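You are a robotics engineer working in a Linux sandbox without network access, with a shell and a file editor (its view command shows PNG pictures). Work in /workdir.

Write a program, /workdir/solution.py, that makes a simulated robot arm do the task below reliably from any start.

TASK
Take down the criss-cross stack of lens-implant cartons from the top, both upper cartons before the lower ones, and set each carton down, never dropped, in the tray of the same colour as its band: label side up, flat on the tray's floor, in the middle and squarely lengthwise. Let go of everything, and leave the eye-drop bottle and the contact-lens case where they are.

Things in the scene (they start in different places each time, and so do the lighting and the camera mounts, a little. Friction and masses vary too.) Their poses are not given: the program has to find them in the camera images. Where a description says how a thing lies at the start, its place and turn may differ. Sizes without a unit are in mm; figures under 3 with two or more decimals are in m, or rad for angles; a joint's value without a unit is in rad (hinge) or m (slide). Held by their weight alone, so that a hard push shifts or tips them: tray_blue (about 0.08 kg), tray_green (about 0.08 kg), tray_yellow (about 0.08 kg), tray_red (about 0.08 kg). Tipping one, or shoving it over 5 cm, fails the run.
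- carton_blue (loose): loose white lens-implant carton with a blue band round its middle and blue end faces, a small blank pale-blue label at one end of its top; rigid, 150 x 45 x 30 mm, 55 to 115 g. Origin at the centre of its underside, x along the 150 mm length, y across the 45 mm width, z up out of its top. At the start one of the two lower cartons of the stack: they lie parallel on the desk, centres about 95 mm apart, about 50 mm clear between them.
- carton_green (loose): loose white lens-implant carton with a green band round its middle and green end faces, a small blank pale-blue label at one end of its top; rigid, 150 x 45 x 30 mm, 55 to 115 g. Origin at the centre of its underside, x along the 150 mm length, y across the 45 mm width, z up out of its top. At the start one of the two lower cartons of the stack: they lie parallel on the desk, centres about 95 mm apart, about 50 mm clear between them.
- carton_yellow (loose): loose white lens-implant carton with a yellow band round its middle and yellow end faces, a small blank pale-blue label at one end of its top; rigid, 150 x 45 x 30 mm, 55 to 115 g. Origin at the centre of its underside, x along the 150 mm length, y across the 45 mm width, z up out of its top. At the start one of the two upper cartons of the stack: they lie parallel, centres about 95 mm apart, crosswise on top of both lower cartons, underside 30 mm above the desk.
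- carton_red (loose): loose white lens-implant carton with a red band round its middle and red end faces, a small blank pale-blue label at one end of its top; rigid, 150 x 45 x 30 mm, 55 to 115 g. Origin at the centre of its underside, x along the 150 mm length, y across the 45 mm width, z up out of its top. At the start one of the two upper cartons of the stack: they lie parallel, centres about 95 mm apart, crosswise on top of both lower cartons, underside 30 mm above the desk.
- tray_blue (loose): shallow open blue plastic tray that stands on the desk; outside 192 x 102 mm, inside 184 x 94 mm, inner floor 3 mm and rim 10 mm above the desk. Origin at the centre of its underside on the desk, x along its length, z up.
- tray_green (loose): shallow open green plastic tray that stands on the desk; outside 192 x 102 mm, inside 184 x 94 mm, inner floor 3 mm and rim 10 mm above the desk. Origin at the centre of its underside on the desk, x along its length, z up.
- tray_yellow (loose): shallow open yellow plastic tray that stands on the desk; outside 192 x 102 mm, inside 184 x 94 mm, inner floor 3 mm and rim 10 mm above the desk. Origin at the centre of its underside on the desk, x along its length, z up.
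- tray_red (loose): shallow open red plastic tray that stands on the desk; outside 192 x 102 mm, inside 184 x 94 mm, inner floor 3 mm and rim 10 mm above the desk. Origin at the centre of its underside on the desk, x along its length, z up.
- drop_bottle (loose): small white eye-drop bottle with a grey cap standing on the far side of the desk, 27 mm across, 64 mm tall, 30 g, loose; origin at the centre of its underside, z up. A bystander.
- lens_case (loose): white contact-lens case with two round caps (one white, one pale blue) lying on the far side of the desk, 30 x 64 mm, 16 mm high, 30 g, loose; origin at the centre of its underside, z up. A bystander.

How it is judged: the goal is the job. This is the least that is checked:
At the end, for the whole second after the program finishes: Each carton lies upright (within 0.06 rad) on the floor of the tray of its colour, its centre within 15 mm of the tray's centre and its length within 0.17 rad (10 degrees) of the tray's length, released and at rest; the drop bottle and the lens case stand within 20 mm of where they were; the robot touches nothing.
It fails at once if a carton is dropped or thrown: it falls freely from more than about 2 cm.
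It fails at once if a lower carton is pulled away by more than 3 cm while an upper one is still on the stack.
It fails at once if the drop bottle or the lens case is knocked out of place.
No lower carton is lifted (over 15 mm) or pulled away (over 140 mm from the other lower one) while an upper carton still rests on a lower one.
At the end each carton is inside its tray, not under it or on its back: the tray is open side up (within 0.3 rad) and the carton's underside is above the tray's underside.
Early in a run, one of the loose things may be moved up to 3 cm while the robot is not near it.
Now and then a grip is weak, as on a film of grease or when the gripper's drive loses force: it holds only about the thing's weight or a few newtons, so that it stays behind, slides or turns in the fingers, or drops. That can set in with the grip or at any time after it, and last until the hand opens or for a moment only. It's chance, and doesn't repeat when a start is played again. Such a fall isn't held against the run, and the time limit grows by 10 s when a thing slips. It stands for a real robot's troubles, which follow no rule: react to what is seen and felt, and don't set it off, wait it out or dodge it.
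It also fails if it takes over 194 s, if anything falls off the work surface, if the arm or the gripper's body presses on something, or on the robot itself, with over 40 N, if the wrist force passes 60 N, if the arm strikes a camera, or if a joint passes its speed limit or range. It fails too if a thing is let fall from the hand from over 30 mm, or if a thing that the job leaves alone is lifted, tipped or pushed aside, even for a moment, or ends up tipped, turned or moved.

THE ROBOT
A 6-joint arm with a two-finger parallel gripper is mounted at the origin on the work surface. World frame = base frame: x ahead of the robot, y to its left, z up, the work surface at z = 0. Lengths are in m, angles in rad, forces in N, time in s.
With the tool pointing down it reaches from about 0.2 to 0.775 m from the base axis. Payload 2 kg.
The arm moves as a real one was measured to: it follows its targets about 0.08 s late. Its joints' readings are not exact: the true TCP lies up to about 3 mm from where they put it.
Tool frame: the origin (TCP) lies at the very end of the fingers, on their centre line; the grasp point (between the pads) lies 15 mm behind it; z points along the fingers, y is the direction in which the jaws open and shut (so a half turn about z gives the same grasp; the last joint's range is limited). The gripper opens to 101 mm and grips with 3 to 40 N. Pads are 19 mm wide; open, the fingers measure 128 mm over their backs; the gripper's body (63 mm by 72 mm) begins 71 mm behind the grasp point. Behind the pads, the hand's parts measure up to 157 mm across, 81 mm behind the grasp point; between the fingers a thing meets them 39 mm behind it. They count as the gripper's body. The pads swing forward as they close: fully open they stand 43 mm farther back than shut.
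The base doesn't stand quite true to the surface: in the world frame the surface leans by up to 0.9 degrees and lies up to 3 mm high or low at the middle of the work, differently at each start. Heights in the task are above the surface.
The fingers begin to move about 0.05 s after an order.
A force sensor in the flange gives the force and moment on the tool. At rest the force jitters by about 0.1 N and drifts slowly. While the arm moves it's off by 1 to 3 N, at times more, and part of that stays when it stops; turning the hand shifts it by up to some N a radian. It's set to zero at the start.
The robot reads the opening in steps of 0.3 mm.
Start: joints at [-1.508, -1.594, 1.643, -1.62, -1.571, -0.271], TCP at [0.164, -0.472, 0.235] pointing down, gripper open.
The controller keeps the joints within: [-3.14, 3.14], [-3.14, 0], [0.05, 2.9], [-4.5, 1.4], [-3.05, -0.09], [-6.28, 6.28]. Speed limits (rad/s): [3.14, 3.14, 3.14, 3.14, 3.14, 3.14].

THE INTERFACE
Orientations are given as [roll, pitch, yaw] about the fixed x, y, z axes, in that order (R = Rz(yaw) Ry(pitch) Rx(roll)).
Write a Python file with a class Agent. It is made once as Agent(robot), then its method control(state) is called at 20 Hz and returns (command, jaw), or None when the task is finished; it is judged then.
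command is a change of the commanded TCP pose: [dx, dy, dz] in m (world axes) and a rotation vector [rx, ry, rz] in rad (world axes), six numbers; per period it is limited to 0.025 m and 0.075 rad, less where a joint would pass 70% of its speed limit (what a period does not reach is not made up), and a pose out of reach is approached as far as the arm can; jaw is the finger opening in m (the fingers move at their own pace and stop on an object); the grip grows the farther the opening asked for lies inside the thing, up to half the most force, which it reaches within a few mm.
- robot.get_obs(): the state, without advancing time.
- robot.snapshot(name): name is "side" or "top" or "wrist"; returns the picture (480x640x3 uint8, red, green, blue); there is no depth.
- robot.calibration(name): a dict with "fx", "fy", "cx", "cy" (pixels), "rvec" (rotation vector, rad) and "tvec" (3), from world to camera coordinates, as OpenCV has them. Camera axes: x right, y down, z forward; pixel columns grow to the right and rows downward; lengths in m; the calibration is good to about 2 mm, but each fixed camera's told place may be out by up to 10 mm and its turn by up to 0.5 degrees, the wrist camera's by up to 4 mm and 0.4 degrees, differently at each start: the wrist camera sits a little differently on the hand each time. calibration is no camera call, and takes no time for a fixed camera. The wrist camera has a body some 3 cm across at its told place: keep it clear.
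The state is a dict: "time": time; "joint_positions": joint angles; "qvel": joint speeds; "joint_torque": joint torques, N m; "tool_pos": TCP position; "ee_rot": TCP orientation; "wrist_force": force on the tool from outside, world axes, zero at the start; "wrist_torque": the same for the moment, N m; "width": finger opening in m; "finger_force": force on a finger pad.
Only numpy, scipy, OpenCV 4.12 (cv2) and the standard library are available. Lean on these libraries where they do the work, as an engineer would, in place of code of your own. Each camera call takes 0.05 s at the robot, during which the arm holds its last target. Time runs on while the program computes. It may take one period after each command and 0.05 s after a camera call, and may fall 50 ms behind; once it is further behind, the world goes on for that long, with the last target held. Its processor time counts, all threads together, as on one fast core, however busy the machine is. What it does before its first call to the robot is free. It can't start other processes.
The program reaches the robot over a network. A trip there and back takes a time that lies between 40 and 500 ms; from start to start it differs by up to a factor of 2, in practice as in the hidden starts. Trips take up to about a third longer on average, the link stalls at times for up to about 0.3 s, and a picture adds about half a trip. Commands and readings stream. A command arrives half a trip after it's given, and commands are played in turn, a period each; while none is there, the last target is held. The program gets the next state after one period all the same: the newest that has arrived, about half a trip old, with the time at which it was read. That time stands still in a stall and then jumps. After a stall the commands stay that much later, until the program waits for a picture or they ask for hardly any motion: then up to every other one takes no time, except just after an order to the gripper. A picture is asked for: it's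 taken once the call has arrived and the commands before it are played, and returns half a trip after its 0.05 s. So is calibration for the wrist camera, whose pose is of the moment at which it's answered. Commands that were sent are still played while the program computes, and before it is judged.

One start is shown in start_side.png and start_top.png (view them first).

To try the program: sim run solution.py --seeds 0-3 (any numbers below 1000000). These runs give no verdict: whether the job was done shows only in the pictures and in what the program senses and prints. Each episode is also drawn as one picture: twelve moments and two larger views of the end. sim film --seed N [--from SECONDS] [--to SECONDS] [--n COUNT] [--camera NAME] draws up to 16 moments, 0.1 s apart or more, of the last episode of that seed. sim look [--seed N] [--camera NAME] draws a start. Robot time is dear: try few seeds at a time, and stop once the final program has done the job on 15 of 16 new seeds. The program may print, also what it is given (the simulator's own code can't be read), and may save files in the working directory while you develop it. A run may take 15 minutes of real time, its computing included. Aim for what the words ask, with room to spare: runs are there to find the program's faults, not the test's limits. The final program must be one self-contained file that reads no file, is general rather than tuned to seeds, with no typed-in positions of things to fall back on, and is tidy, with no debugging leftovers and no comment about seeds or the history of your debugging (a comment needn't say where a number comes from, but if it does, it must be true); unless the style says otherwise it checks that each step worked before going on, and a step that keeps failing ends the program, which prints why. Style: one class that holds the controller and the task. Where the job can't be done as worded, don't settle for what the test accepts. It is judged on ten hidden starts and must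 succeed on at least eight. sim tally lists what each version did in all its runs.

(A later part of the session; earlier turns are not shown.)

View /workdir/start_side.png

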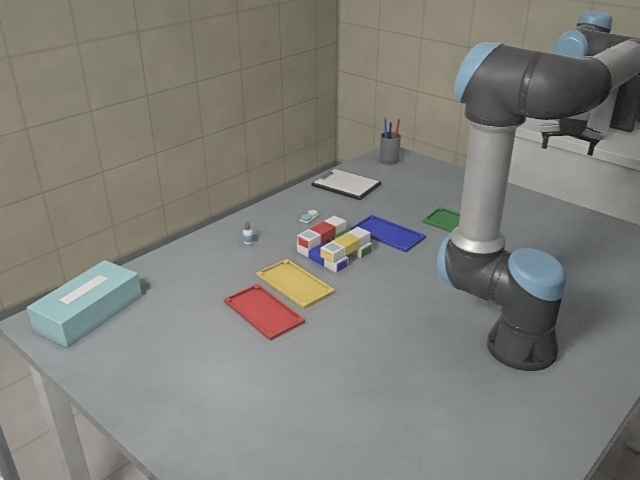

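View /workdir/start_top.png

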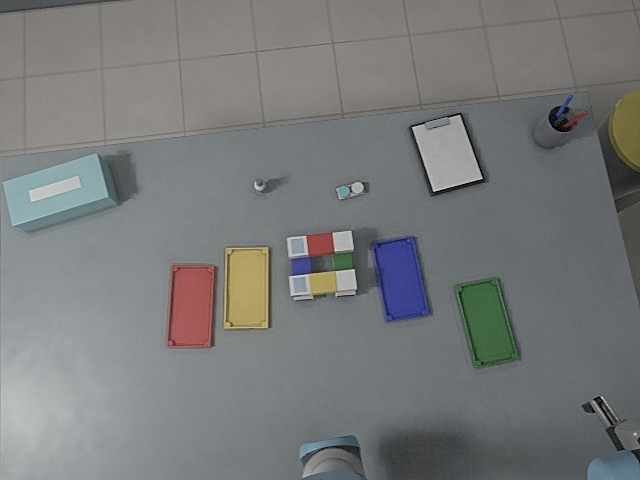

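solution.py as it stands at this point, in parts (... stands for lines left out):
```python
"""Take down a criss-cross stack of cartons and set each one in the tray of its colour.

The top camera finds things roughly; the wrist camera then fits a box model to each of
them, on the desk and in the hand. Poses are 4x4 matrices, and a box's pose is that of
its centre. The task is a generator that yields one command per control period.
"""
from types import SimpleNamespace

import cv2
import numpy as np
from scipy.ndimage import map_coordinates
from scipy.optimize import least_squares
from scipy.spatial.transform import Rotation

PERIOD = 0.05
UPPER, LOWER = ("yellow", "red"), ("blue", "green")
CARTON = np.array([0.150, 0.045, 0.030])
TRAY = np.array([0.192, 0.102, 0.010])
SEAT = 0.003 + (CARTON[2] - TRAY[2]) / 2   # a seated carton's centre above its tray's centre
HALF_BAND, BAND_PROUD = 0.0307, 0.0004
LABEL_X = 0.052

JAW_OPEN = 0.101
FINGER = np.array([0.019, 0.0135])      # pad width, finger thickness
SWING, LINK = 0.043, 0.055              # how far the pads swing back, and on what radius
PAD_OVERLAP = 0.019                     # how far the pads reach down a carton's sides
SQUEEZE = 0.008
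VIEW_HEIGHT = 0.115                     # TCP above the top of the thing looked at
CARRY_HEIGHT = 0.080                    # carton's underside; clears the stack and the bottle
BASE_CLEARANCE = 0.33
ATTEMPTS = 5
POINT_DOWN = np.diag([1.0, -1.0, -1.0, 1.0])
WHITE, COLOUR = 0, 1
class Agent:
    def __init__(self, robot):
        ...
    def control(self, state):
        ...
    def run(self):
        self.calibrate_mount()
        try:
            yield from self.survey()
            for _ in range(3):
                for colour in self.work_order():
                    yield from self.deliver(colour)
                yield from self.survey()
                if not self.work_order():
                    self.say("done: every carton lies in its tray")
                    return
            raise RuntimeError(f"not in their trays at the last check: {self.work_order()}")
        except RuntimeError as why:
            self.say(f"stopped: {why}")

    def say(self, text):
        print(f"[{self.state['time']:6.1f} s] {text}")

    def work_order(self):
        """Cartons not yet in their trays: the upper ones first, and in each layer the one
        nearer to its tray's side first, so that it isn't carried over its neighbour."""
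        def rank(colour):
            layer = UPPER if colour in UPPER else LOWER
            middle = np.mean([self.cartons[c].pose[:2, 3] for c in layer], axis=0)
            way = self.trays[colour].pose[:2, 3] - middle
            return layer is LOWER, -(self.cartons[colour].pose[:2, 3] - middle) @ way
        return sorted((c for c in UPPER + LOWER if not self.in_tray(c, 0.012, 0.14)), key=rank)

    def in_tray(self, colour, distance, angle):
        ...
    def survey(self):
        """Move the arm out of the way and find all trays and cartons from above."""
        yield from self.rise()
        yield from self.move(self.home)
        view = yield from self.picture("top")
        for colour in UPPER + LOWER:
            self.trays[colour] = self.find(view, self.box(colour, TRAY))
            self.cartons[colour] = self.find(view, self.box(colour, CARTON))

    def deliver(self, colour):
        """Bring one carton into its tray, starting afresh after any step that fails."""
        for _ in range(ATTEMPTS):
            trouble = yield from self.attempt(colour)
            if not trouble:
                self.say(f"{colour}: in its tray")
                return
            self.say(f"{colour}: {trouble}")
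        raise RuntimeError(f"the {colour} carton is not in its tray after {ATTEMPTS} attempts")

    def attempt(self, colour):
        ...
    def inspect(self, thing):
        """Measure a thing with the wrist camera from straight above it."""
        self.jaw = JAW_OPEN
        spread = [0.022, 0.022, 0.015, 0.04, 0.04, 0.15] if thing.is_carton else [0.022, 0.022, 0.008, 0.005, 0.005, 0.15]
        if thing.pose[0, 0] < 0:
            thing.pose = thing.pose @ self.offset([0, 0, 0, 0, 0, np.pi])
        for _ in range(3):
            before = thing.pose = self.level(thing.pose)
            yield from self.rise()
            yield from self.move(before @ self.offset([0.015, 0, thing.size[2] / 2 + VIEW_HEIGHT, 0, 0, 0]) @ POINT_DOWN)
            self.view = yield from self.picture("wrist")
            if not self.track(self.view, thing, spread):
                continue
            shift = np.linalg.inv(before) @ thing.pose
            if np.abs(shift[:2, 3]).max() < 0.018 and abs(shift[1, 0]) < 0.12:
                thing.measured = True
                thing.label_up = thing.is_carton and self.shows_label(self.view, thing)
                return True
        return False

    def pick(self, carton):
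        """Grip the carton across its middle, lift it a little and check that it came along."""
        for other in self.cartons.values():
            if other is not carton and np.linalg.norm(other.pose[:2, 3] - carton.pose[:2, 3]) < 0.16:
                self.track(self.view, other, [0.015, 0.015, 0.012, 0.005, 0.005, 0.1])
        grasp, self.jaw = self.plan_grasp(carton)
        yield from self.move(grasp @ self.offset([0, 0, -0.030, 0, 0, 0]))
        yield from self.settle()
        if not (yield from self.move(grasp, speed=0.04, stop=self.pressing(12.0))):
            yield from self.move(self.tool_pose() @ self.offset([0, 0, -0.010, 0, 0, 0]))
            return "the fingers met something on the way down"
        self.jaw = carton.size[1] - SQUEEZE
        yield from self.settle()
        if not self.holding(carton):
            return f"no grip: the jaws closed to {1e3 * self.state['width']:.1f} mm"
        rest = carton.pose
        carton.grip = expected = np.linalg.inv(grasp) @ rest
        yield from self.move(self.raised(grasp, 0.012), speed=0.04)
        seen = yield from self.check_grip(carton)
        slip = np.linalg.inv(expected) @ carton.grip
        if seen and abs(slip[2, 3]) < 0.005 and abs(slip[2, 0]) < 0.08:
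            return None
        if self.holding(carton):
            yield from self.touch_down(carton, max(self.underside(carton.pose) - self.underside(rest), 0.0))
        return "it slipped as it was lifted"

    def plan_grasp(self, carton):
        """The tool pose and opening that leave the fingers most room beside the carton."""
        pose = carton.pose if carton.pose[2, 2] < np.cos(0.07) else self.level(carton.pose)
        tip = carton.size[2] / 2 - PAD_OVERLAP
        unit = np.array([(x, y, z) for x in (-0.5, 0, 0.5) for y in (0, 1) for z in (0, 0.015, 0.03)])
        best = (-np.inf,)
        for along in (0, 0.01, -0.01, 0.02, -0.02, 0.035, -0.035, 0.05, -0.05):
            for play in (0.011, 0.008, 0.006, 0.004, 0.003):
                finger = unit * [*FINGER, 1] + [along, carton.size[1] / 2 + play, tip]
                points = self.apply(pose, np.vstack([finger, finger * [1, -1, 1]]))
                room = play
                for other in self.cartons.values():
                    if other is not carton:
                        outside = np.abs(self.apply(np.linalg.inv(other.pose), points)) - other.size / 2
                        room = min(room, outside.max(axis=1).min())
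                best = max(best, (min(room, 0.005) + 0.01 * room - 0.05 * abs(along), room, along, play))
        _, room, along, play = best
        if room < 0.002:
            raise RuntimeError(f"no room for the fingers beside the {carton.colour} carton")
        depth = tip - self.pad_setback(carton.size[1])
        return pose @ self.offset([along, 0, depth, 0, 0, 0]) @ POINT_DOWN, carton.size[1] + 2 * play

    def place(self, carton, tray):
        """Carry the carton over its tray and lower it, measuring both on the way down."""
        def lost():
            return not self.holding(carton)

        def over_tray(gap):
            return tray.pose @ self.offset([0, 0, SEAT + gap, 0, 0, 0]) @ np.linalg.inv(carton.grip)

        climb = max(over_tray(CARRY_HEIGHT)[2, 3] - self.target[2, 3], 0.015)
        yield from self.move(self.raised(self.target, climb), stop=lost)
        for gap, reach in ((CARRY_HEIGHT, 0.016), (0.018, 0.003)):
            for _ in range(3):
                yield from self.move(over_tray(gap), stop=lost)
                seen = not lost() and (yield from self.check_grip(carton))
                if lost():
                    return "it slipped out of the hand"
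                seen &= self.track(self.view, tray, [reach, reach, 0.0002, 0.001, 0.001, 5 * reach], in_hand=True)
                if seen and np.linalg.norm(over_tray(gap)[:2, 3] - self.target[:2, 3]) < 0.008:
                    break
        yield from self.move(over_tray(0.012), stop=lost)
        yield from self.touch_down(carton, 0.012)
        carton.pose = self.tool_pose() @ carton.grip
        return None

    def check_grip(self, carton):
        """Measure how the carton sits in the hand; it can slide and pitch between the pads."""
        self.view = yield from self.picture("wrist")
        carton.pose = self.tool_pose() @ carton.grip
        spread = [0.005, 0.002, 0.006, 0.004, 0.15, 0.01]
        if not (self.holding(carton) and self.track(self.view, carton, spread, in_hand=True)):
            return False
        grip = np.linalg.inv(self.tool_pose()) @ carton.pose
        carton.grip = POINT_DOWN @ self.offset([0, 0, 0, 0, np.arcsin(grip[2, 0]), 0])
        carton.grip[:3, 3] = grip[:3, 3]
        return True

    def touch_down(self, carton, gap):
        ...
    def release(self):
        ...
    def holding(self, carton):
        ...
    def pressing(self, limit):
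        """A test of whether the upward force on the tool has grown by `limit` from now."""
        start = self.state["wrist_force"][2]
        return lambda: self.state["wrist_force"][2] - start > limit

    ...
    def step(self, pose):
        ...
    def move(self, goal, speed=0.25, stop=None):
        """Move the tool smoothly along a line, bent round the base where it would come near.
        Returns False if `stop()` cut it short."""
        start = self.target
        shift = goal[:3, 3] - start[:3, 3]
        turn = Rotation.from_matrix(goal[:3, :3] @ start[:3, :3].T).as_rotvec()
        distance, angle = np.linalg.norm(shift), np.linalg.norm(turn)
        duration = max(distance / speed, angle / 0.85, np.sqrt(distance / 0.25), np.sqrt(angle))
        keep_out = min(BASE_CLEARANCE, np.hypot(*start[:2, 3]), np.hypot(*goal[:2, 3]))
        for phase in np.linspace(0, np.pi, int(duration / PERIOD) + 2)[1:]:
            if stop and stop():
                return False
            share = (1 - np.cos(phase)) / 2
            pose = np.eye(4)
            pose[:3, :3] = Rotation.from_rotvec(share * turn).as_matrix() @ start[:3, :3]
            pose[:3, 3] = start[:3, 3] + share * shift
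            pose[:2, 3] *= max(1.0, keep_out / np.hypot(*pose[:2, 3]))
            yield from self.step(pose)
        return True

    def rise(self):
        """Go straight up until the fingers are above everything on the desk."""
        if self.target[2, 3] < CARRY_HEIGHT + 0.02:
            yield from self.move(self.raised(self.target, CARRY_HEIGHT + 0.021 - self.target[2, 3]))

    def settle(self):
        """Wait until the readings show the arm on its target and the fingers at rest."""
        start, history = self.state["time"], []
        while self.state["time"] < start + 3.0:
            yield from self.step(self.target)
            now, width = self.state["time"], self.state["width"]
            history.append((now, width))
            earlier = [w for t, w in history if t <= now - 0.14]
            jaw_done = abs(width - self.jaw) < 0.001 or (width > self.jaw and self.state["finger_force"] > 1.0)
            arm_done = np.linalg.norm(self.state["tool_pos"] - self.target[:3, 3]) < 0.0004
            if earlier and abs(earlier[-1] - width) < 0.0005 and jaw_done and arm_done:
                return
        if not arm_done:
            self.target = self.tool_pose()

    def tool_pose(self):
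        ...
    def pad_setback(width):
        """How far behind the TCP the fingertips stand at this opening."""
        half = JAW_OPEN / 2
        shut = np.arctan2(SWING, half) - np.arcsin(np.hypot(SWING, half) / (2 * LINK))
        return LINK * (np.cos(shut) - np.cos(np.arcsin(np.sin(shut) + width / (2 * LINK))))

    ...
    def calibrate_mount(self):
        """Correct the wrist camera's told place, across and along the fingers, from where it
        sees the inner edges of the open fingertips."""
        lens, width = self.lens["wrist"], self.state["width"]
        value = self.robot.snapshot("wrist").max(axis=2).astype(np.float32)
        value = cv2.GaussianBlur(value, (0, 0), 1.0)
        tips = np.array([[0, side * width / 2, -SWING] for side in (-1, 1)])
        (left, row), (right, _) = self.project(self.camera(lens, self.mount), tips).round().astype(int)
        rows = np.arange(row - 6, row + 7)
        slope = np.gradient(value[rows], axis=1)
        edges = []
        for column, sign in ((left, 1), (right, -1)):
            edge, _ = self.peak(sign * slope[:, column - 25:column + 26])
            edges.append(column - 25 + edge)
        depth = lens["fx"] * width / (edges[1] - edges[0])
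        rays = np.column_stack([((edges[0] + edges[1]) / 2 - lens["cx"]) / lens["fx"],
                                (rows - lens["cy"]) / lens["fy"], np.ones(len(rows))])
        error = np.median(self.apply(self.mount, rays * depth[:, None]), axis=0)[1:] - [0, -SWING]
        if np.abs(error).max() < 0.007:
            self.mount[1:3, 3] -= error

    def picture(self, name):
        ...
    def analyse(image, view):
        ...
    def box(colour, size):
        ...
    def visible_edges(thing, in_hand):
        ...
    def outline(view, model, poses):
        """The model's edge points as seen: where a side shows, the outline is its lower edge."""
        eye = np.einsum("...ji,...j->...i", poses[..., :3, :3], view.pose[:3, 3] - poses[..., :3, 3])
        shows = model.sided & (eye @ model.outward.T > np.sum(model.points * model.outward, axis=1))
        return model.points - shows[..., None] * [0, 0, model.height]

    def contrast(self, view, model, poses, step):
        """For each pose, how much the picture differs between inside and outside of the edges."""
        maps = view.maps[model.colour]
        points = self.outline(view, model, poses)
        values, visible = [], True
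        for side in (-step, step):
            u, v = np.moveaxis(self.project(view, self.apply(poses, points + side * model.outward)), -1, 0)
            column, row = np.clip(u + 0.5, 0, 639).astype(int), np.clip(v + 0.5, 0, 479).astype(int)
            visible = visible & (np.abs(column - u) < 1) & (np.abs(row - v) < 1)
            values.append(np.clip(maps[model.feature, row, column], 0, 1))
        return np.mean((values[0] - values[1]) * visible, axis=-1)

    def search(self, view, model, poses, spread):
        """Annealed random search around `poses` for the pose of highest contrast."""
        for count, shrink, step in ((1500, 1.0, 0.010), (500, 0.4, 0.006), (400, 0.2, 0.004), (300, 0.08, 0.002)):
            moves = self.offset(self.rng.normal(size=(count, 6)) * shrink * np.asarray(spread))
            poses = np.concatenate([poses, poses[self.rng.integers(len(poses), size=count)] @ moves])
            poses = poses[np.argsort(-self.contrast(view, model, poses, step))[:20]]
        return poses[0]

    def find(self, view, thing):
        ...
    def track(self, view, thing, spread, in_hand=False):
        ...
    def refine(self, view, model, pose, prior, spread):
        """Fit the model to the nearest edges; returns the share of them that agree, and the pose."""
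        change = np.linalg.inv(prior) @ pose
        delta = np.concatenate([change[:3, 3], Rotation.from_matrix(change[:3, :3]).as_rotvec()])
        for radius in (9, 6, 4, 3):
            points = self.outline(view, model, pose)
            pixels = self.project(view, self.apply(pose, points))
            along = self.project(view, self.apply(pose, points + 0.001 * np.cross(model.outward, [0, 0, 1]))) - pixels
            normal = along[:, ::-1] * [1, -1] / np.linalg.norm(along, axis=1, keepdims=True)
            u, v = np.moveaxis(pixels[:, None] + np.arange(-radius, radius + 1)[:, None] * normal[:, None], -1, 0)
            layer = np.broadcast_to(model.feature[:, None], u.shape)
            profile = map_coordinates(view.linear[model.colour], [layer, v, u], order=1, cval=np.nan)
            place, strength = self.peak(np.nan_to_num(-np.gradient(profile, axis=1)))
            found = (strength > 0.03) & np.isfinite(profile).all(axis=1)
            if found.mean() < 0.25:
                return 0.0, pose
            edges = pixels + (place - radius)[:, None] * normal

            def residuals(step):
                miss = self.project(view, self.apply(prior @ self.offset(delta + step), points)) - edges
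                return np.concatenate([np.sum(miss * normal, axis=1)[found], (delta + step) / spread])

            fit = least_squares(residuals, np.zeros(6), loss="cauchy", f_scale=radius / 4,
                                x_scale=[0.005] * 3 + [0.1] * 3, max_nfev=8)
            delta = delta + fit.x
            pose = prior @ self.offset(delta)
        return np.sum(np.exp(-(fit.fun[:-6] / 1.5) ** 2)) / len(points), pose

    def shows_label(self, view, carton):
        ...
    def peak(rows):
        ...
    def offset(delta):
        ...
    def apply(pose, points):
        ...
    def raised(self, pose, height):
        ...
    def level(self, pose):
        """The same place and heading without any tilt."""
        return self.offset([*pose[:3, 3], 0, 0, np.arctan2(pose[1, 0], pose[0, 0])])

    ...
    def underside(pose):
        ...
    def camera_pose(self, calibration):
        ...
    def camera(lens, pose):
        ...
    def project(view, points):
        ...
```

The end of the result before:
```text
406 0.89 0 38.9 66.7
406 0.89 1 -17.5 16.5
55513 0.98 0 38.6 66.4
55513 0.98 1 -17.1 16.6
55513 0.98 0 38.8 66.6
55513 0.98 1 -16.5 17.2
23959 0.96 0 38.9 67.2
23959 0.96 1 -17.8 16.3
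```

```bash
cd /workdir; cp solution.py v1.py; cat > solution.py <<'E'
"""Take down a criss-cross stack of cartons and set each one in the tray of its colour.

The top camera finds things roughly; the wrist camera then fits a box model to each of
them, on the desk and in the hand. Poses are 4x4 matrices, and a box's pose is that of
its centre. The task is a generator that yields one command per control period.
"""
from types import SimpleNamespace

import cv2
import numpy as np
from scipy.ndimage import map_coordinates
from scipy.optimize import least_squares
from scipy.spatial.transform import Rotation

PERIOD = 0.05
UPPER, LOWER = ("yellow", "red"), ("blue", "green")
CARTON = np.array([0.150, 0.045, 0.030])
ON_SIDE = CARTON[[0, 2, 1]]
TRAY = np.array([0.192, 0.102, 0.010])
SEAT = 0.003 + (CARTON[2] - TRAY[2]) / 2    # a seated carton's centre above its tray's centre
HALF_BAND, BAND_PROUD = 0.0307, 0.0004
LABEL_X, HALF_LABEL = 0.0527, (0.014, 0.017)

JAW_OPEN = 0.101
FINGER = (0.019, 0.0135)        # pad width, finger thickness
SWING, LINK = 0.043, 0.055      # how far the pads swing back, and on what radius
PAD_OVERLAP = 0.019             # how far the pads reach down a carton's sides
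SQUEEZE = 0.008
FIRM_GRIP = 10.0

VIEW_HEIGHT = 0.115             # TCP above the top of the thing looked at
CARRY_HEIGHT = 0.080            # a carried carton's underside; clears the stack and the bottle
BASE_CLEARANCE = 0.33
TIP_ANGLE = 0.75                # a carton on its side balances at 0.59
ATTEMPTS = 6

POINT_DOWN = np.diag([1.0, -1.0, -1.0, 1.0])
WHITE, COLOUR = 0, 1


class Agent:
    def __init__(self, robot):
        cv2.setNumThreads(1)
        self.robot = robot
        self.rng = np.random.default_rng(0)
        self.state = robot.get_obs()
        self.home = self.target = self.tool_pose()
        self.jaw = JAW_OPEN
        self.lens = {name: robot.calibration(name) for name in ("top", "wrist")}
        self.mount = np.linalg.inv(self.home) @ self.camera_pose(self.lens["wrist"])
        self.view = None
        self.cartons, self.trays = {}, {}
        self.task = self.run()

    def control(self, state):
        self.state = state
        return next(self.task, None)

    # ------------------------------------------------------------------ task

    def run(self):
        self.calibrate_mount()
        try:
            yield from self.survey()
            for _ in range(3):
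                for colour in self.work_order():
                    yield from self.deliver(colour)
                yield from self.survey()
                if not self.work_order():
                    self.say("done: every carton lies in its tray")
                    return
            raise RuntimeError(f"not in their trays at the last check: {self.work_order()}")
        except RuntimeError as why:
            self.say(f"stopped: {why}")

    def say(self, text):
        print(f"[{self.state['time']:6.1f} s] {text}")

    def survey(self):
        """Move the arm out of the way and find all trays and cartons from above."""
        yield from self.rise()
        yield from self.move(self.home)
        yield from self.picture("top")
        for colour in UPPER + LOWER:
            self.trays[colour] = self.find(colour, TRAY)
            self.cartons[colour] = self.find(colour, CARTON)

    def work_order(self):
        """Cartons not yet in their trays: the upper ones first, and in each layer the one
        on its tray's side first, so that it isn't carried over its neighbour."""
        def rank(colour):
            layer = UPPER if colour in UPPER else LOWER
            middle = np.mean([self.cartons[c].pose[:2, 3] for c in layer], axis=0)
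            way = self.trays[colour].pose[:2, 3] - middle
            return layer is LOWER, -(self.cartons[colour].pose[:2, 3] - middle) @ way
        return sorted((c for c in UPPER + LOWER if not self.centred(c, 0.010, 0.12)), key=rank)

    def centred(self, colour, distance, angle):
        relative = np.linalg.inv(self.trays[colour].pose) @ self.cartons[colour].pose
        return np.hypot(*relative[:2, 3]) < distance and abs(relative[1, 0]) < angle

    def deliver(self, colour):
        """Look at the carton and do what it needs next, until it is seen seated in its tray."""
        for attempt in range(ATTEMPTS + 1):
            tray, carton = self.trays[colour], self.cartons[colour]
            if not ((tray.measured or (yield from self.inspect(tray))) and (yield from self.inspect(carton))):
                self.say(f"{colour}: the wrist camera did not find the carton or its tray")
                yield from self.survey()
                continue
            if self.seated(carton, tray):
                return
            if attempt == ATTEMPTS:
                break
            if carton.size is ON_SIDE:
                self.say(f"{colour}: lies on its side")
                trouble = yield from self.turn_over(carton)
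            elif carton.label_end:
                trouble = (yield from self.pick(carton)) or (yield from self.place(carton, tray))
            else:
                raise RuntimeError(f"the {colour} carton lies label side down")
            fell = not self.holding(carton)
            yield from self.release(carton)
            if trouble:
                self.say(f"{colour}: {trouble}")
            if trouble and fell:
                yield from self.survey()
        raise RuntimeError(f"the {colour} carton is not in its tray after {ATTEMPTS} attempts")

    def seated(self, carton, tray):
        """Whether the latest picture shows the carton label up, flat and square in mid-tray."""
        if not (carton.label_end and self.centred(carton.colour, 0.02, 0.2)):
            return False
        if not self.track(tray, [0.006, 0.006, 0.001, 0.002, 0.002, 0.03]):
            return False
        relative = np.linalg.inv(tray.pose) @ carton.pose
        along, across, lift = 1e3 * (relative[:3, 3] - [0, 0, SEAT])
        self.say(f"{carton.colour}: {along:.1f} mm along, {across:.1f} mm across and "
                 f"{np.degrees(relative[1, 0]):.1f} deg off the middle of its tray")
        return self.centred(carton.colour, 0.006, 0.06) and abs(lift) < 6 and relative[2, 2] > np.cos(0.06)

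    def inspect(self, thing):
        """Measure a thing with the wrist camera from straight above it."""
        self.jaw = JAW_OPEN
        if thing.pose[0, 0] < -0.1:
            thing.pose = thing.pose @ self.offset(rz=np.pi)
        for _ in range(3):
            before = thing.pose = self.level(thing.pose)
            yield from self.look_at(thing)
            if thing.size is TRAY:
                seen = self.track(thing, [0.022, 0.022, 0.008, 0.008, 0.008, 0.15])
            else:
                seen = self.identify(thing)
            shift = np.linalg.inv(before) @ thing.pose
            if seen and np.all(np.abs(shift[:3, 3]) < [0.018, 0.018, 0.025]) and abs(shift[1, 0]) < 0.12:
                thing.measured = True
                return True
        return False

    def look_at(self, thing, aside=0.0):
        yield from self.rise()
        above = self.offset(0.015, aside, thing.size[2] / 2 + VIEW_HEIGHT)
        yield from self.move(self.level(thing.pose) @ above @ POINT_DOWN)
        yield from self.picture("wrist")

    def pick(self, carton):
        """Grip the carton, lift it a little and check that it came along.
        Like `place` and `turn_over`, returns what went wrong, or None."""
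        for other in self.cartons.values():
            if other is not carton and np.linalg.norm(other.pose[:2, 3] - carton.pose[:2, 3]) < 0.16:
                self.track(other, [0.015, 0.015, 0.012, 0.005, 0.005, 0.1])
        rest = self.underside(carton)
        grasp, grip, self.jaw = self.plan_grasp(carton)
        yield from self.move(grasp @ self.offset(z=-0.030))
        yield from self.settle()
        if not (yield from self.move(grasp, speed=0.04, stop=self.pressing(12.0))):
            yield from self.move(self.tool_pose() @ self.offset(z=-0.010))
            return "the fingers met something on the way down"
        self.jaw = carton.size[1] - SQUEEZE
        yield from self.settle()
        if not self.holding(carton):
            return f"no grip: the jaws closed to {1e3 * self.state['width']:.1f} mm"
        carton.grip = grip
        yield from self.move(self.raised(grasp, 0.012), speed=0.04)
        seen = yield from self.check_grip(carton)
        slip = np.linalg.inv(grip) @ carton.grip
        if seen and abs(slip[2, 3]) < 0.005 and abs(slip[2, 0]) < 0.12 and self.state["finger_force"] > FIRM_GRIP:
            return None
        yield from self.touch_down(carton, np.clip(self.underside(carton) - rest, 0.0, 0.012))
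        return "the grip was weak or slipped as it was lifted"

    def plan_grasp(self, carton):
        """The grasp across the carton that leaves the fingers room beside it, as near to its
        middle as can be: the tool's pose, the carton's pose in the tool frame, and the opening."""
        pitch = -np.arcsin(carton.pose[2, 0])
        pose = self.level(carton.pose) @ self.offset(ry=pitch if abs(pitch) > 0.05 else 0.0)
        tip = carton.size[2] / 2 - PAD_OVERLAP
        finger = np.array([(x * FINGER[0], y * FINGER[1], z)
                           for x in (-0.5, 0, 0.5) for y in (0, 1) for z in (0, 0.015, 0.03)])
        best = (-np.inf,)
        for along in (0, 0.01, -0.01, 0.02, -0.02, 0.035, -0.035, 0.05, -0.05):
            for play in (0.011, 0.008, 0.006, 0.004, 0.003):
                left = finger + [along, carton.size[1] / 2 + play, tip]
                points = self.apply(pose, np.vstack([left, left * [1, -1, 1]]))
                room = min(play, self.clearance(points, self.cartons.values(), carton))
                best = max(best, (min(room, 0.005) + 0.01 * room - 0.05 * abs(along), room, along, play))
        _, room, along, play = best
        if room < 0.002:
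            raise RuntimeError(f"no room for the fingers beside the {carton.colour} carton")
        hand = self.offset(along, 0, tip - self.pad_setback(carton.size[1])) @ POINT_DOWN
        return pose @ hand, np.linalg.inv(hand), carton.size[1] + 2 * play

    def place(self, carton, tray):
        """Carry the carton over its tray and lower it, measuring both on the way down."""
        def lost():
            return not self.holding(carton)

        def over_tray(gap):
            return tray.pose @ self.offset(z=SEAT + gap) @ np.linalg.inv(carton.grip)

        climb = max(over_tray(CARRY_HEIGHT)[2, 3] - self.target[2, 3], 0.015)
        yield from self.move(self.raised(self.target, climb), stop=lost)
        for gap, reach in ((CARRY_HEIGHT, 0.016), (0.018, 0.003)):
            for _ in range(3):
                yield from self.move(over_tray(gap), stop=lost)
                seen = not lost() and (yield from self.check_grip(carton))
                if lost():
                    return "it slipped out of the hand"
                if not self.track(tray, [reach, reach, 0.0002, 0.001, 0.001, 5 * reach], in_hand=True, needed=0.72):
                    # A tray that has been moved away from the robot has its far end out of the picture.
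                    tray.pose = tray.pose @ self.offset(x=reach)
                elif seen and np.linalg.norm(over_tray(gap)[:2, 3] - self.target[:2, 3]) < 0.008:
                    break
        yield from self.move(over_tray(0.012), stop=lost)
        yield from self.touch_down(carton, 0.012)
        return "it slipped out of the hand" if lost() else None

    def turn_over(self, carton):
        """Take a carton that lies on its side to a free spot, and stand it on its edge there,
        leaning so far that it settles label side up as the fingers withdraw."""
        tint = {}
        for side in (1, -1):
            yield from self.look_at(carton, aside=side * 0.11)
            tint[side] = abs(self.label_tint(carton, side * carton.size[1] / 2, 0.0))
        side = max(tint, key=tint.get)
        yield from self.look_at(carton)
        trouble = yield from self.pick(carton)
        if trouble:
            return trouble
        footprint = np.array([(x, -side * y, 0.01) for x in (-0.07, 0, 0.07) for y in (-0.02, 0.04, 0.10, 0.16)])
        things = [*self.cartons.values(), *self.trays.values()]
        spots = [(x, y, 0) for x in BASE_CLEARANCE + np.array([-0.03, 0.02, 0.07]) for y in np.linspace(-0.2, 0.2, 11)]
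        spot = max(spots, key=lambda s: self.clearance(footprint + s, things, carton))
        carton.pose = self.offset(*spot, rx=side * TIP_ANGLE)
        leaning = self.raised(carton.pose, -self.underside(carton)) @ np.linalg.inv(carton.grip)
        for pose in (self.raised(self.target, CARRY_HEIGHT), self.raised(leaning, CARRY_HEIGHT), self.raised(leaning, 0.02)):
            if not (yield from self.move(pose, stop=lambda: not self.holding(carton))):
                return "it slipped out of the hand"
        yield from self.touch_down(carton, 0.02, doubt=0.009)
        carton.pose = self.offset(*spot) @ self.offset(y=-side * 0.015, z=CARTON[2] / 2)
        return None

    def check_grip(self, carton):
        """Measure how the carton sits in the hand; it can slide and pitch between the pads."""
        yield from self.picture("wrist")
        carton.pose = self.tool_pose() @ carton.grip
        spread = [0.005, 0.002, 0.006, 0.004, 0.15, 0.01]
        if not (self.holding(carton) and self.track(carton, spread, in_hand=True)):
            return False
        grip = np.linalg.inv(self.tool_pose()) @ carton.pose
        carton.grip = self.offset(*grip[:3, 3]) @ POINT_DOWN @ self.offset(ry=np.arcsin(grip[2, 0]))
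        return True

    def touch_down(self, carton, gap, doubt=0.004):
        """Lower the held carton by `gap`, give or take `doubt`, creeping until it is supported."""
        lowest = self.target[2, 3] - gap - doubt
        pressed = self.pressing(8.0)
        yield from self.move(self.raised(self.target, -max(gap - doubt, 0)), speed=0.02, stop=pressed)
        yield from self.settle()
        touched = self.pressing(2.5)
        deadline = self.state["time"] + 2 * doubt / 0.001
        while self.holding(carton) and self.state["time"] < deadline and self.target[2, 3] > lowest:
            height = self.state["tool_pos"][2]
            if touched() or pressed():
                yield from self.step(self.raised(self.target, height - self.target[2, 3]))
                break
            # The readings are late, so the target is never let far ahead of them.
            lead = self.target[2, 3] - (height - 0.0007)
            yield from self.step(self.raised(self.target, -np.clip(lead, 0, 0.0002)))
        carton.pose = self.target @ carton.grip

    def release(self, carton):
        self.jaw = max(self.jaw, carton.size[1] + 0.010)
        yield from self.settle()
        yield from self.move(self.target @ self.offset(z=-0.045))

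    def holding(self, carton):
        return abs(self.state["width"] - carton.size[1]) < SQUEEZE / 2

    def pressing(self, limit):
        """A test of whether the upward force on the tool has grown by `limit` from now."""
        start = self.state["wrist_force"][2]
        return lambda: self.state["wrist_force"][2] - start > limit

    # ---------------------------------------------------------------- motion

    def step(self, pose):
        turn = Rotation.from_matrix(pose[:3, :3] @ self.target[:3, :3].T).as_rotvec()
        command = np.concatenate([pose[:3, 3] - self.target[:3, 3], turn])
        self.target = pose
        yield command, self.jaw

    def move(self, goal, speed=0.25, stop=None):
        """Move the tool smoothly along a line, bent round the base where it would come near.
        Returns False if `stop()` cut it short."""
        start = self.target
        shift = goal[:3, 3] - start[:3, 3]
        turn = Rotation.from_matrix(goal[:3, :3] @ start[:3, :3].T).as_rotvec()
        distance, angle = np.linalg.norm(shift), np.linalg.norm(turn)
        duration = max(distance / speed, angle / 0.85, np.sqrt(distance / 0.25), np.sqrt(angle))
        keep_out = min(BASE_CLEARANCE, np.hypot(*start[:2, 3]), np.hypot(*goal[:2, 3]))
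        for phase in np.linspace(0, np.pi, int(duration / PERIOD) + 2)[1:]:
            if stop and stop():
                return False
            share = (1 - np.cos(phase)) / 2
            pose = np.eye(4)
            pose[:3, :3] = Rotation.from_rotvec(share * turn).as_matrix() @ start[:3, :3]
            pose[:3, 3] = start[:3, 3] + share * shift
            pose[:2, 3] *= max(1.0, keep_out / np.hypot(*pose[:2, 3]))
            yield from self.step(pose)
        return True

    def rise(self):
        """Go straight up until the fingers are above everything on the desk."""
        if self.target[2, 3] < CARRY_HEIGHT + 0.02:
            yield from self.move(self.raised(self.target, CARRY_HEIGHT + 0.021 - self.target[2, 3]))

    def settle(self):
        """Wait until the readings show the arm on its target and the fingers at rest.
        A target that the arm does not get to is given up for the pose that it has."""
        start, history = self.state["time"], []
        while self.state["time"] < start + 3.0:
            yield from self.step(self.target)
            now, width = self.state["time"], self.state["width"]
            history.append((now, width))
            earlier = [w for t, w in history if t <= now - 0.14]
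            jaw_done = abs(width - self.jaw) < 0.001 or (width > self.jaw and self.state["finger_force"] > 1.0)
            arm_done = np.linalg.norm(self.state["tool_pos"] - self.target[:3, 3]) < 0.0004
            if earlier and abs(earlier[-1] - width) < 0.0005 and jaw_done and arm_done:
                return
        if not arm_done:
            self.target = self.tool_pose()

    def tool_pose(self):
        return self.offset(*self.state["tool_pos"], *Rotation.from_euler("xyz", self.state["ee_rot"]).as_rotvec())

    @staticmethod
    def pad_setback(width):
        """How far behind the TCP the fingertips stand at this opening."""
        half = JAW_OPEN / 2
        shut = np.arctan2(SWING, half) - np.arcsin(np.hypot(SWING, half) / (2 * LINK))
        return LINK * (np.cos(shut) - np.cos(np.arcsin(np.sin(shut) + width / (2 * LINK))))

    # ---------------------------------------------------------------- vision

    def calibrate_mount(self):
        """Correct the wrist camera's told place, across and along the fingers, from where it
        sees the inner edges of the open fingertips."""
        lens, width = self.lens["wrist"], self.state["width"]
        self.view = self.analyse(self.robot.snapshot("wrist"), lens, self.mount)
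        tips = np.array([[0, side * width / 2, -SWING] for side in (-1, 1)])
        (left, row), (right, _) = self.project(tips).round().astype(int)
        rows = np.arange(row - 6, row + 7)
        slope = np.gradient(self.view.image[rows].max(axis=2), axis=1)
        left, right = (column - 25 + self.peak(sign * slope[:, column - 25:column + 26])[0]
                       for column, sign in ((left, 1), (right, -1)))
        rays = np.column_stack([(left + right) / 2, rows, np.ones(len(rows))]) @ np.linalg.inv(self.view.K).T
        depth = lens["fx"] * width / (right - left)
        error = np.median(self.apply(self.mount, rays * depth[:, None]), axis=0)[1:] - [0, -SWING]
        if np.abs(error).max() < 0.007:
            self.mount[1:3, 3] -= error

    def picture(self, name):
        """Take a picture at rest and make it the current view."""
        for _ in range(4):
            yield from self.step(self.target)
        image = self.robot.snapshot(name)
        self.state = self.robot.get_obs()
        pose = self.tool_pose() @ self.mount if name == "wrist" else self.camera_pose(self.lens[name])
        self.view = self.analyse(image, self.lens[name], pose)

    @staticmethod
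    def analyse(image, lens, pose):
        """A view: the camera, and for each colour the maps of the WHITE and COLOUR features.
        Those in `regions` discount shade; those in `linear` don't, so their edges lie true."""
        image = cv2.GaussianBlur(image.astype(np.float32), (0, 0), 0.8)
        r, g, b = cv2.split(image)
        most, least = np.maximum(np.maximum(r, g), b), np.minimum(np.minimum(r, g), b)
        chroma = {"red": r - g - np.abs(g - b), "yellow": np.minimum(r, g) - b,
                  "green": g - np.maximum(r, b), "blue": b - g - np.abs(g - r)}
        desk = np.median(least[::8, ::8])
        white = least / desk - 0.5
        K = np.array([[lens["fx"], 0, lens["cx"]], [0, lens["fy"], lens["cy"]], [0, 0, 1]])
        return SimpleNamespace(
            image=image, K=K, pose=pose, P=K @ np.linalg.inv(pose)[:3],
            regions={name: np.stack([white, 2.5 * c / (most + 25)]) for name, c in chroma.items()},
            linear={name: np.stack([white, 2 * np.maximum(c, 0) / desk]) for name, c in chroma.items()})

    @staticmethod
    def box(colour, size, pose=None):
        """A tray or carton. `label_end` is the sign of x at which its top shows the label, or 0."""
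        return SimpleNamespace(colour=colour, size=size, pose=pose, label_end=0, quality=0.0,
                               measured=False, grip=None)

    @staticmethod
    def edge_model(thing, in_hand=False):
        """Points on the edges of a thing's top, each with the direction in which a feature
        falls off there, and whether the side below it has that feature too."""
        x, y, z = thing.size / 2
        is_carton = thing.size is not TRAY
        rows = []
        for s in (-1, 1):
            for u in np.linspace(-x + 0.005, x - 0.005, 20):
                plain = is_carton and abs(u) > HALF_BAND
                proud = BAND_PROUD if is_carton and not plain else 0
                rows.append((u, s * (y + proud), z + proud, 0, s, 0, WHITE if plain else COLOUR, True))
            for v in np.linspace(-y + 0.005, y - 0.005, 8 if is_carton else 12):
                rows.append((s * x, v, z, s, 0, 0, WHITE if is_carton else COLOUR, not is_carton))
                if is_carton:
                    rows.append((s * HALF_BAND, v, z + BAND_PROUD, s, 0, 0, COLOUR, False))
                    rows.append((s * HALF_BAND, v, z + BAND_PROUD, -s, 0, 0, WHITE, False))
            for t in np.linspace(-0.8, 0.8, 6 if thing.label_end else 0):
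                middle = thing.label_end * LABEL_X
                rows.append((middle + s * HALF_LABEL[0], t * HALF_LABEL[1], z, -s, 0, 0, WHITE, False))
                rows.append((middle + t * HALF_LABEL[0], s * HALF_LABEL[1], z, 0, -s, 0, WHITE, False))
        rows = np.array(rows)
        if in_hand:
            # The hand leaves in sight only the far ends, and the middle of the band's near edge.
            near_band = (rows[:, 0] == -HALF_BAND) & (np.abs(rows[:, 1]) < 0.6 * y)
            rows = rows[(rows[:, 0] >= HALF_BAND) | near_band if is_carton else rows[:, 0] > -0.01]
        return SimpleNamespace(colour=thing.colour, height=thing.size[2], points=rows[:, :3], outward=rows[:, 3:6],
                               feature=rows[:, 6].astype(int), sided=rows[:, 7] > 0)

    def outline(self, model, poses):
        """The model's edge points as seen: where a side shows, the outline is its lower edge."""
        eye = np.einsum("...ji,...j->...i", poses[..., :3, :3], self.view.pose[:3, 3] - poses[..., :3, 3])
        shows = model.sided & (eye @ model.outward.T > np.sum(model.points * model.outward, axis=1))
        return model.points - shows[..., None] * [0, 0, model.height]

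    def contrast(self, model, poses, step):
        """For each pose, how much the picture differs between inside and outside of the edges."""
        maps = self.view.regions[model.colour]
        points = self.outline(model, poses)
        values, visible = [], True
        for side in (-step, step):
            u, v = np.moveaxis(self.project(self.apply(poses, points + side * model.outward)), -1, 0)
            column = np.clip(u + 0.5, 0, maps.shape[2] - 1).astype(int)
            row = np.clip(v + 0.5, 0, maps.shape[1] - 1).astype(int)
            visible = visible & (np.abs(column - u) < 1) & (np.abs(row - v) < 1)
            values.append(np.clip(maps[model.feature, row, column], 0, 1))
        return np.mean((values[0] - values[1]) * visible, axis=-1)

    def search(self, model, poses, spread):
        """Annealed random search around `poses` for the pose of highest contrast."""
        for count, shrink, step in ((1500, 1.0, 0.010), (500, 0.4, 0.006), (400, 0.2, 0.004), (300, 0.08, 0.002)):
            moves = self.offset(*(self.rng.normal(size=(count, 6)) * shrink * spread).T)
            poses = np.concatenate([poses, poses[self.rng.integers(len(poses), size=count)] @ moves])
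            poses = poses[np.argsort(-self.contrast(model, poses, step))[:20]]
        return poses[0]

    def find(self, colour, size):
        """Look for a tray or carton anywhere within the arm's reach."""
        view, model = self.view, self.edge_model(self.box(colour, size))
        top = size[2] if size is TRAY else 1.5 * size[2]
        rows, columns = np.nonzero(view.regions[colour][COLOUR] > 0.5)
        rays = np.column_stack([columns, rows, np.ones(len(rows))]) @ np.linalg.inv(view.K).T @ view.pose[:3, :3].T
        places = view.pose[:2, 3] + rays[:, :2] * (top - view.pose[2, 3]) / rays[:, 2:]
        places = places[np.hypot(*places.T) < 0.85]
        if len(places) < 20:
            raise RuntimeError(f"nothing {colour} is in sight")
        x, y = 0.012 * np.unique((places / 0.012).round(), axis=0).T
        poses = np.concatenate([self.offset(x, y, top - size[2] / 2, rz=yaw) for yaw in np.arange(15) * np.pi / 15])
        poses = poses[np.argsort(-self.contrast(model, poses, 0.011))[:10]]
        return self.box(colour, size, self.search(model, poses, [0.01, 0.01, 0, 0, 0, 0.12]))

    def identify(self, carton):
        """Measure a carton that may lie flat or on its side, level or tilted; the more usual
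        ways are tried first and preferred. Returns whether one of them fits."""
        best, best_score = None, 0.5
        for size, tilt, penalty in ((CARTON, 0.01, 0), (CARTON, 0.15, 0.05), (ON_SIDE, 0.01, 0.05), (ON_SIDE, 0.15, 0.1)):
            trial = self.box(carton.colour, size, carton.pose)
            if not self.track(trial, [0.022, 0.022, 0.018, tilt, tilt, 0.15], needed=0.4):
                continue
            tint = self.label_tint(trial, 0.0, size[2] / 2)
            if size is CARTON and abs(tint) > 0.03:
                trial.label_end = np.sign(tint)
                trial.pose = trial.pose if tilt > 0.1 else self.level(trial.pose)
                self.track(trial, [0.004, 0.004, 0.008, tilt, tilt, 0.02])
            if trial.quality - penalty > best_score:
                best, best_score = trial, trial.quality - penalty
            if best_score > 0.85:
                break
        if best:
            vars(carton).update(vars(best))
        return best is not None

    def track(self, thing, spread, in_hand=False, needed=0.5):
        """Update a thing's pose, known to about `spread` in its own axes, from the current view.
        Returns whether the `needed` share of its edges was found; if not, the pose is kept."""
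        model, prior = self.edge_model(thing, in_hand), thing.pose
        best = self.refine(model, prior, prior, spread)
        for _ in range(3):
            if best[0] > 0.88:
                break
            fit = self.refine(model, self.search(model, prior[None], spread), prior, spread)
            best = max(best, fit, key=lambda result: result[0])
        thing.quality = best[0]
        if thing.quality > needed:
            thing.pose = best[1]
        return thing.quality > needed

    def refine(self, model, pose, prior, spread):
        """Fit the model to the nearest edges; returns the share of them that agree, and the pose."""
        change = np.linalg.inv(prior) @ pose
        delta = np.concatenate([change[:3, 3], Rotation.from_matrix(change[:3, :3]).as_rotvec()])
        for radius in (8, 5, 4, 3):
            points = self.outline(model, pose)
            pixels = self.project(self.apply(pose, points))
            along = self.project(self.apply(pose, points + 0.001 * np.cross(model.outward, [0, 0, 1]))) - pixels
            normal = along[:, ::-1] * [1, -1] / np.linalg.norm(along, axis=1, keepdims=True)
            steps = np.arange(-radius, radius + 1)
            u, v = np.moveaxis(pixels[:, None] + steps[:, None] * normal[:, None], -1, 0)
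            layer = np.broadcast_to(model.feature[:, None], u.shape)
            profile = map_coordinates(self.view.linear[model.colour], [layer, v, u], order=1, cval=np.nan)
            fall = np.nan_to_num(-np.gradient(profile, axis=1))
            place, strength = self.peak(fall, np.minimum(fall, 0.08) / (1 + (2 * steps / radius) ** 2))
            found = (strength > 0.03) & np.isfinite(profile).all(axis=1)
            if found.mean() < 0.25:
                return 0.0, pose
            edges = pixels + (place - radius)[:, None] * normal

            def misses(d):
                return np.sum((self.project(self.apply(prior @ self.offset(*d), points)) - edges) * normal, axis=1)[found]

            def residuals(step):
                miss = misses(delta + step)
                return np.concatenate([miss / np.hypot(1, 3 * miss / radius), (delta + step) / spread])

            delta = delta + least_squares(residuals, np.zeros(6), x_scale=[0.005] * 3 + [0.1] * 3, max_nfev=6).x
            pose = prior @ self.offset(*delta)
        return np.sum(np.exp(-(misses(delta) / 1.5) ** 2)) / len(points), pose

    def label_tint(self, carton, y, z):
        """How much bluer the carton is at the +x end than at the -x end, at this y and z."""
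        tint = []
        for u, v in self.project(self.apply(carton.pose, np.array([[LABEL_X, y, z], [-LABEL_X, y, z]]))):
            r, _, b = cv2.getRectSubPix(self.view.image, (7, 15), (u, v)).mean(axis=(0, 1))
            tint.append((b - r) / (b + r + 1))
        return tint[0] - tint[1]

    @staticmethod
    def peak(rows, merit=None):
        """Sub-sample place and height of each row's best local maximum; by default, the highest."""
        before, middle, after = rows[:, :-2], rows[:, 1:-1], rows[:, 2:]
        is_peak = (middle >= before) & (middle > after)
        index = np.argmax(np.where(is_peak, (rows if merit is None else merit)[:, 1:-1], -np.inf), axis=1)
        a, b, c, valid = (part[np.arange(len(rows)), index] for part in (before, middle, after, is_peak))
        return index + 1 + valid * (c - a) / np.maximum(2 * (2 * b - a - c), 1e-9), b * valid

    def project(self, points):
        pixels = points @ self.view.P[:, :3].T + self.view.P[:, 3]
        return pixels[..., :2] / pixels[..., 2:]

    def camera_pose(self, calibration):
        return np.linalg.inv(self.offset(*np.ravel(calibration["tvec"]), *np.ravel(calibration["rvec"])))

    # -------------------------------------------------------------- geometry

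    @staticmethod
    def offset(x=0.0, y=0.0, z=0.0, rx=0.0, ry=0.0, rz=0.0):
        """A pose from a shift and a rotation vector, or an array of poses from arrays of them."""
        delta = np.stack(np.broadcast_arrays(x, y, z, rx, ry, rz), axis=-1)
        pose = np.zeros(delta.shape[:-1] + (4, 4))
        pose[..., :3, :3] = Rotation.from_rotvec(delta[..., 3:]).as_matrix()
        pose[..., :3, 3] = delta[..., :3]
        pose[..., 3, 3] = 1
        return pose

    @staticmethod
    def apply(pose, points):
        return points @ np.swapaxes(pose[..., :3, :3], -1, -2) + pose[..., None, :3, 3]

    def raised(self, pose, height):
        return self.offset(z=height) @ pose

    def level(self, pose):
        """The same place and heading without any tilt."""
        return self.offset(*pose[:3, 3], rz=np.arctan2(pose[1, 0], pose[0, 0]))

    @staticmethod
    def underside(thing):
        """Height of a thing's lowest corner."""
        return thing.pose[2, 3] - np.abs(thing.pose[2, :3]) @ thing.size / 2

    def clearance(self, points, things, ignore):
        """How far the points stay from the things' boxes, at the least."""
        return min((np.abs(self.apply(np.linalg.inv(thing.pose), points)) - thing.size / 2).max(axis=1).min()
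                   for thing in things if thing is not ignore)
E
python3 - <<'E'
s=open('/workdir/solution.py').read()
a='''        yield from self.touch_down(carton, 0.02, doubt=0.009)
        carton.pose = self.offset(*spot) @ self.offset(y=-side * 0.015, z=CARTON[2] / 2)
'''
assert a in s
E
cat > bench.py <<'E'
import numpy as np,solution as S,time,glob,sys
from scipy.spatial.transform import Rotation as Rot
from multiprocessing import Pool
np.set_printoptions(precision=1,suppress=True,linewidth=200)
def job(f):
    a=S.Agent.__new__(S.Agent); a.rng=np.random.default_rng(1); d=np.load(f); K=d['K']; T=d['tool']
    if d['pose'][2,3]>1 or T[2,3]<.133 or T[2,3]>.2: return
    a.view=a.analyse(d['image'],dict(fx=K[0,0],fy=K[1,1],cx=K[0,2],cy=K[1,2]),d['pose'])
    P=T@S.POINT_DOWN@a.offset(-.015,0,-.13); u,v=a.project(P[:3,3]+[0,0,.015]).astype(int)
    c=max(a.view.regions,key=lambda k:a.view.regions[k][1][v-15:v+15,u-15:u+15].mean())
    if (a.view.regions[c][0][60:340,u-10:u+10]>.75).mean()<.1: return
    R=[];t0=time.time()
    for k in range(5):
        t=a.box(c,S.CARTON,P@a.offset(*(a.rng.normal(size=6)*[.008,.008,.01,0,0,.03]))); ok=a.identify(t)
        R.append([*t.pose[:3,3]*1e3,*np.degrees(Rot.from_matrix(t.pose[:3,:3]).as_euler('xyz'))[:2],t.quality*100,ok and t.size is S.CARTON and t.label_end!=0])
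    return f,c,np.array(R),(time.time()-t0)/5
if __name__=='__main__':
    out=[o for o in Pool(4).map(job,sorted(glob.glob('d/*_??.npz'))) if o]
    print(len(out),'time',np.mean([o[3] for o in out]),max(o[3] for o in out),'q pct',np.percentile([o[2][:,5].min() for o in out],[0,5,25,50]))
    for f,c,R,t in out:
        if np.ptp(R[:,2])>1.5 or R[:,6].min()<1 or R[:,5].min()<78 or abs(R[:,3:5]).max()>1.8 or f in('d/406_03.npz','d/406_06.npz'): print(f,c,'z',R[:,2],'tilt',abs(R[:,3:5]).max(1),'q',R[:,5],R[:,6])
E
OMP_NUM_THREADS=1 OPENBLAS_NUM_THREADS=1 python3 bench.py
```

```text
105 time 0.18139412380400155 1.0026625156402589 q pct [72.3 83.5 87.1 91.9]
d/406_03.npz yellow z [44.3 44.3 44.3 44.3 44.3] tilt [0.2 0.2 0.2 0.2 0.2] q [94.5 94.5 94.5 94.5 94.5] [1. 1. 1. 1. 1.]
d/406_06.npz yellow z [44.3 44.3 44.3 44.3 44.3] tilt [0.2 0.2 0.2 0.2 0.2] q [93.4 93.4 93.4 93.4 93.4] [1. 1. 1. 1. 1.]
d/55513_13.npz yellow z [19.4 19.4 19.4 19.4 19.4] tilt [0.4 0.4 0.4 0.4 0.4] q [72.3 72.3 72.3 72.3 72.3] [1. 1. 1. 1. 1.]
```

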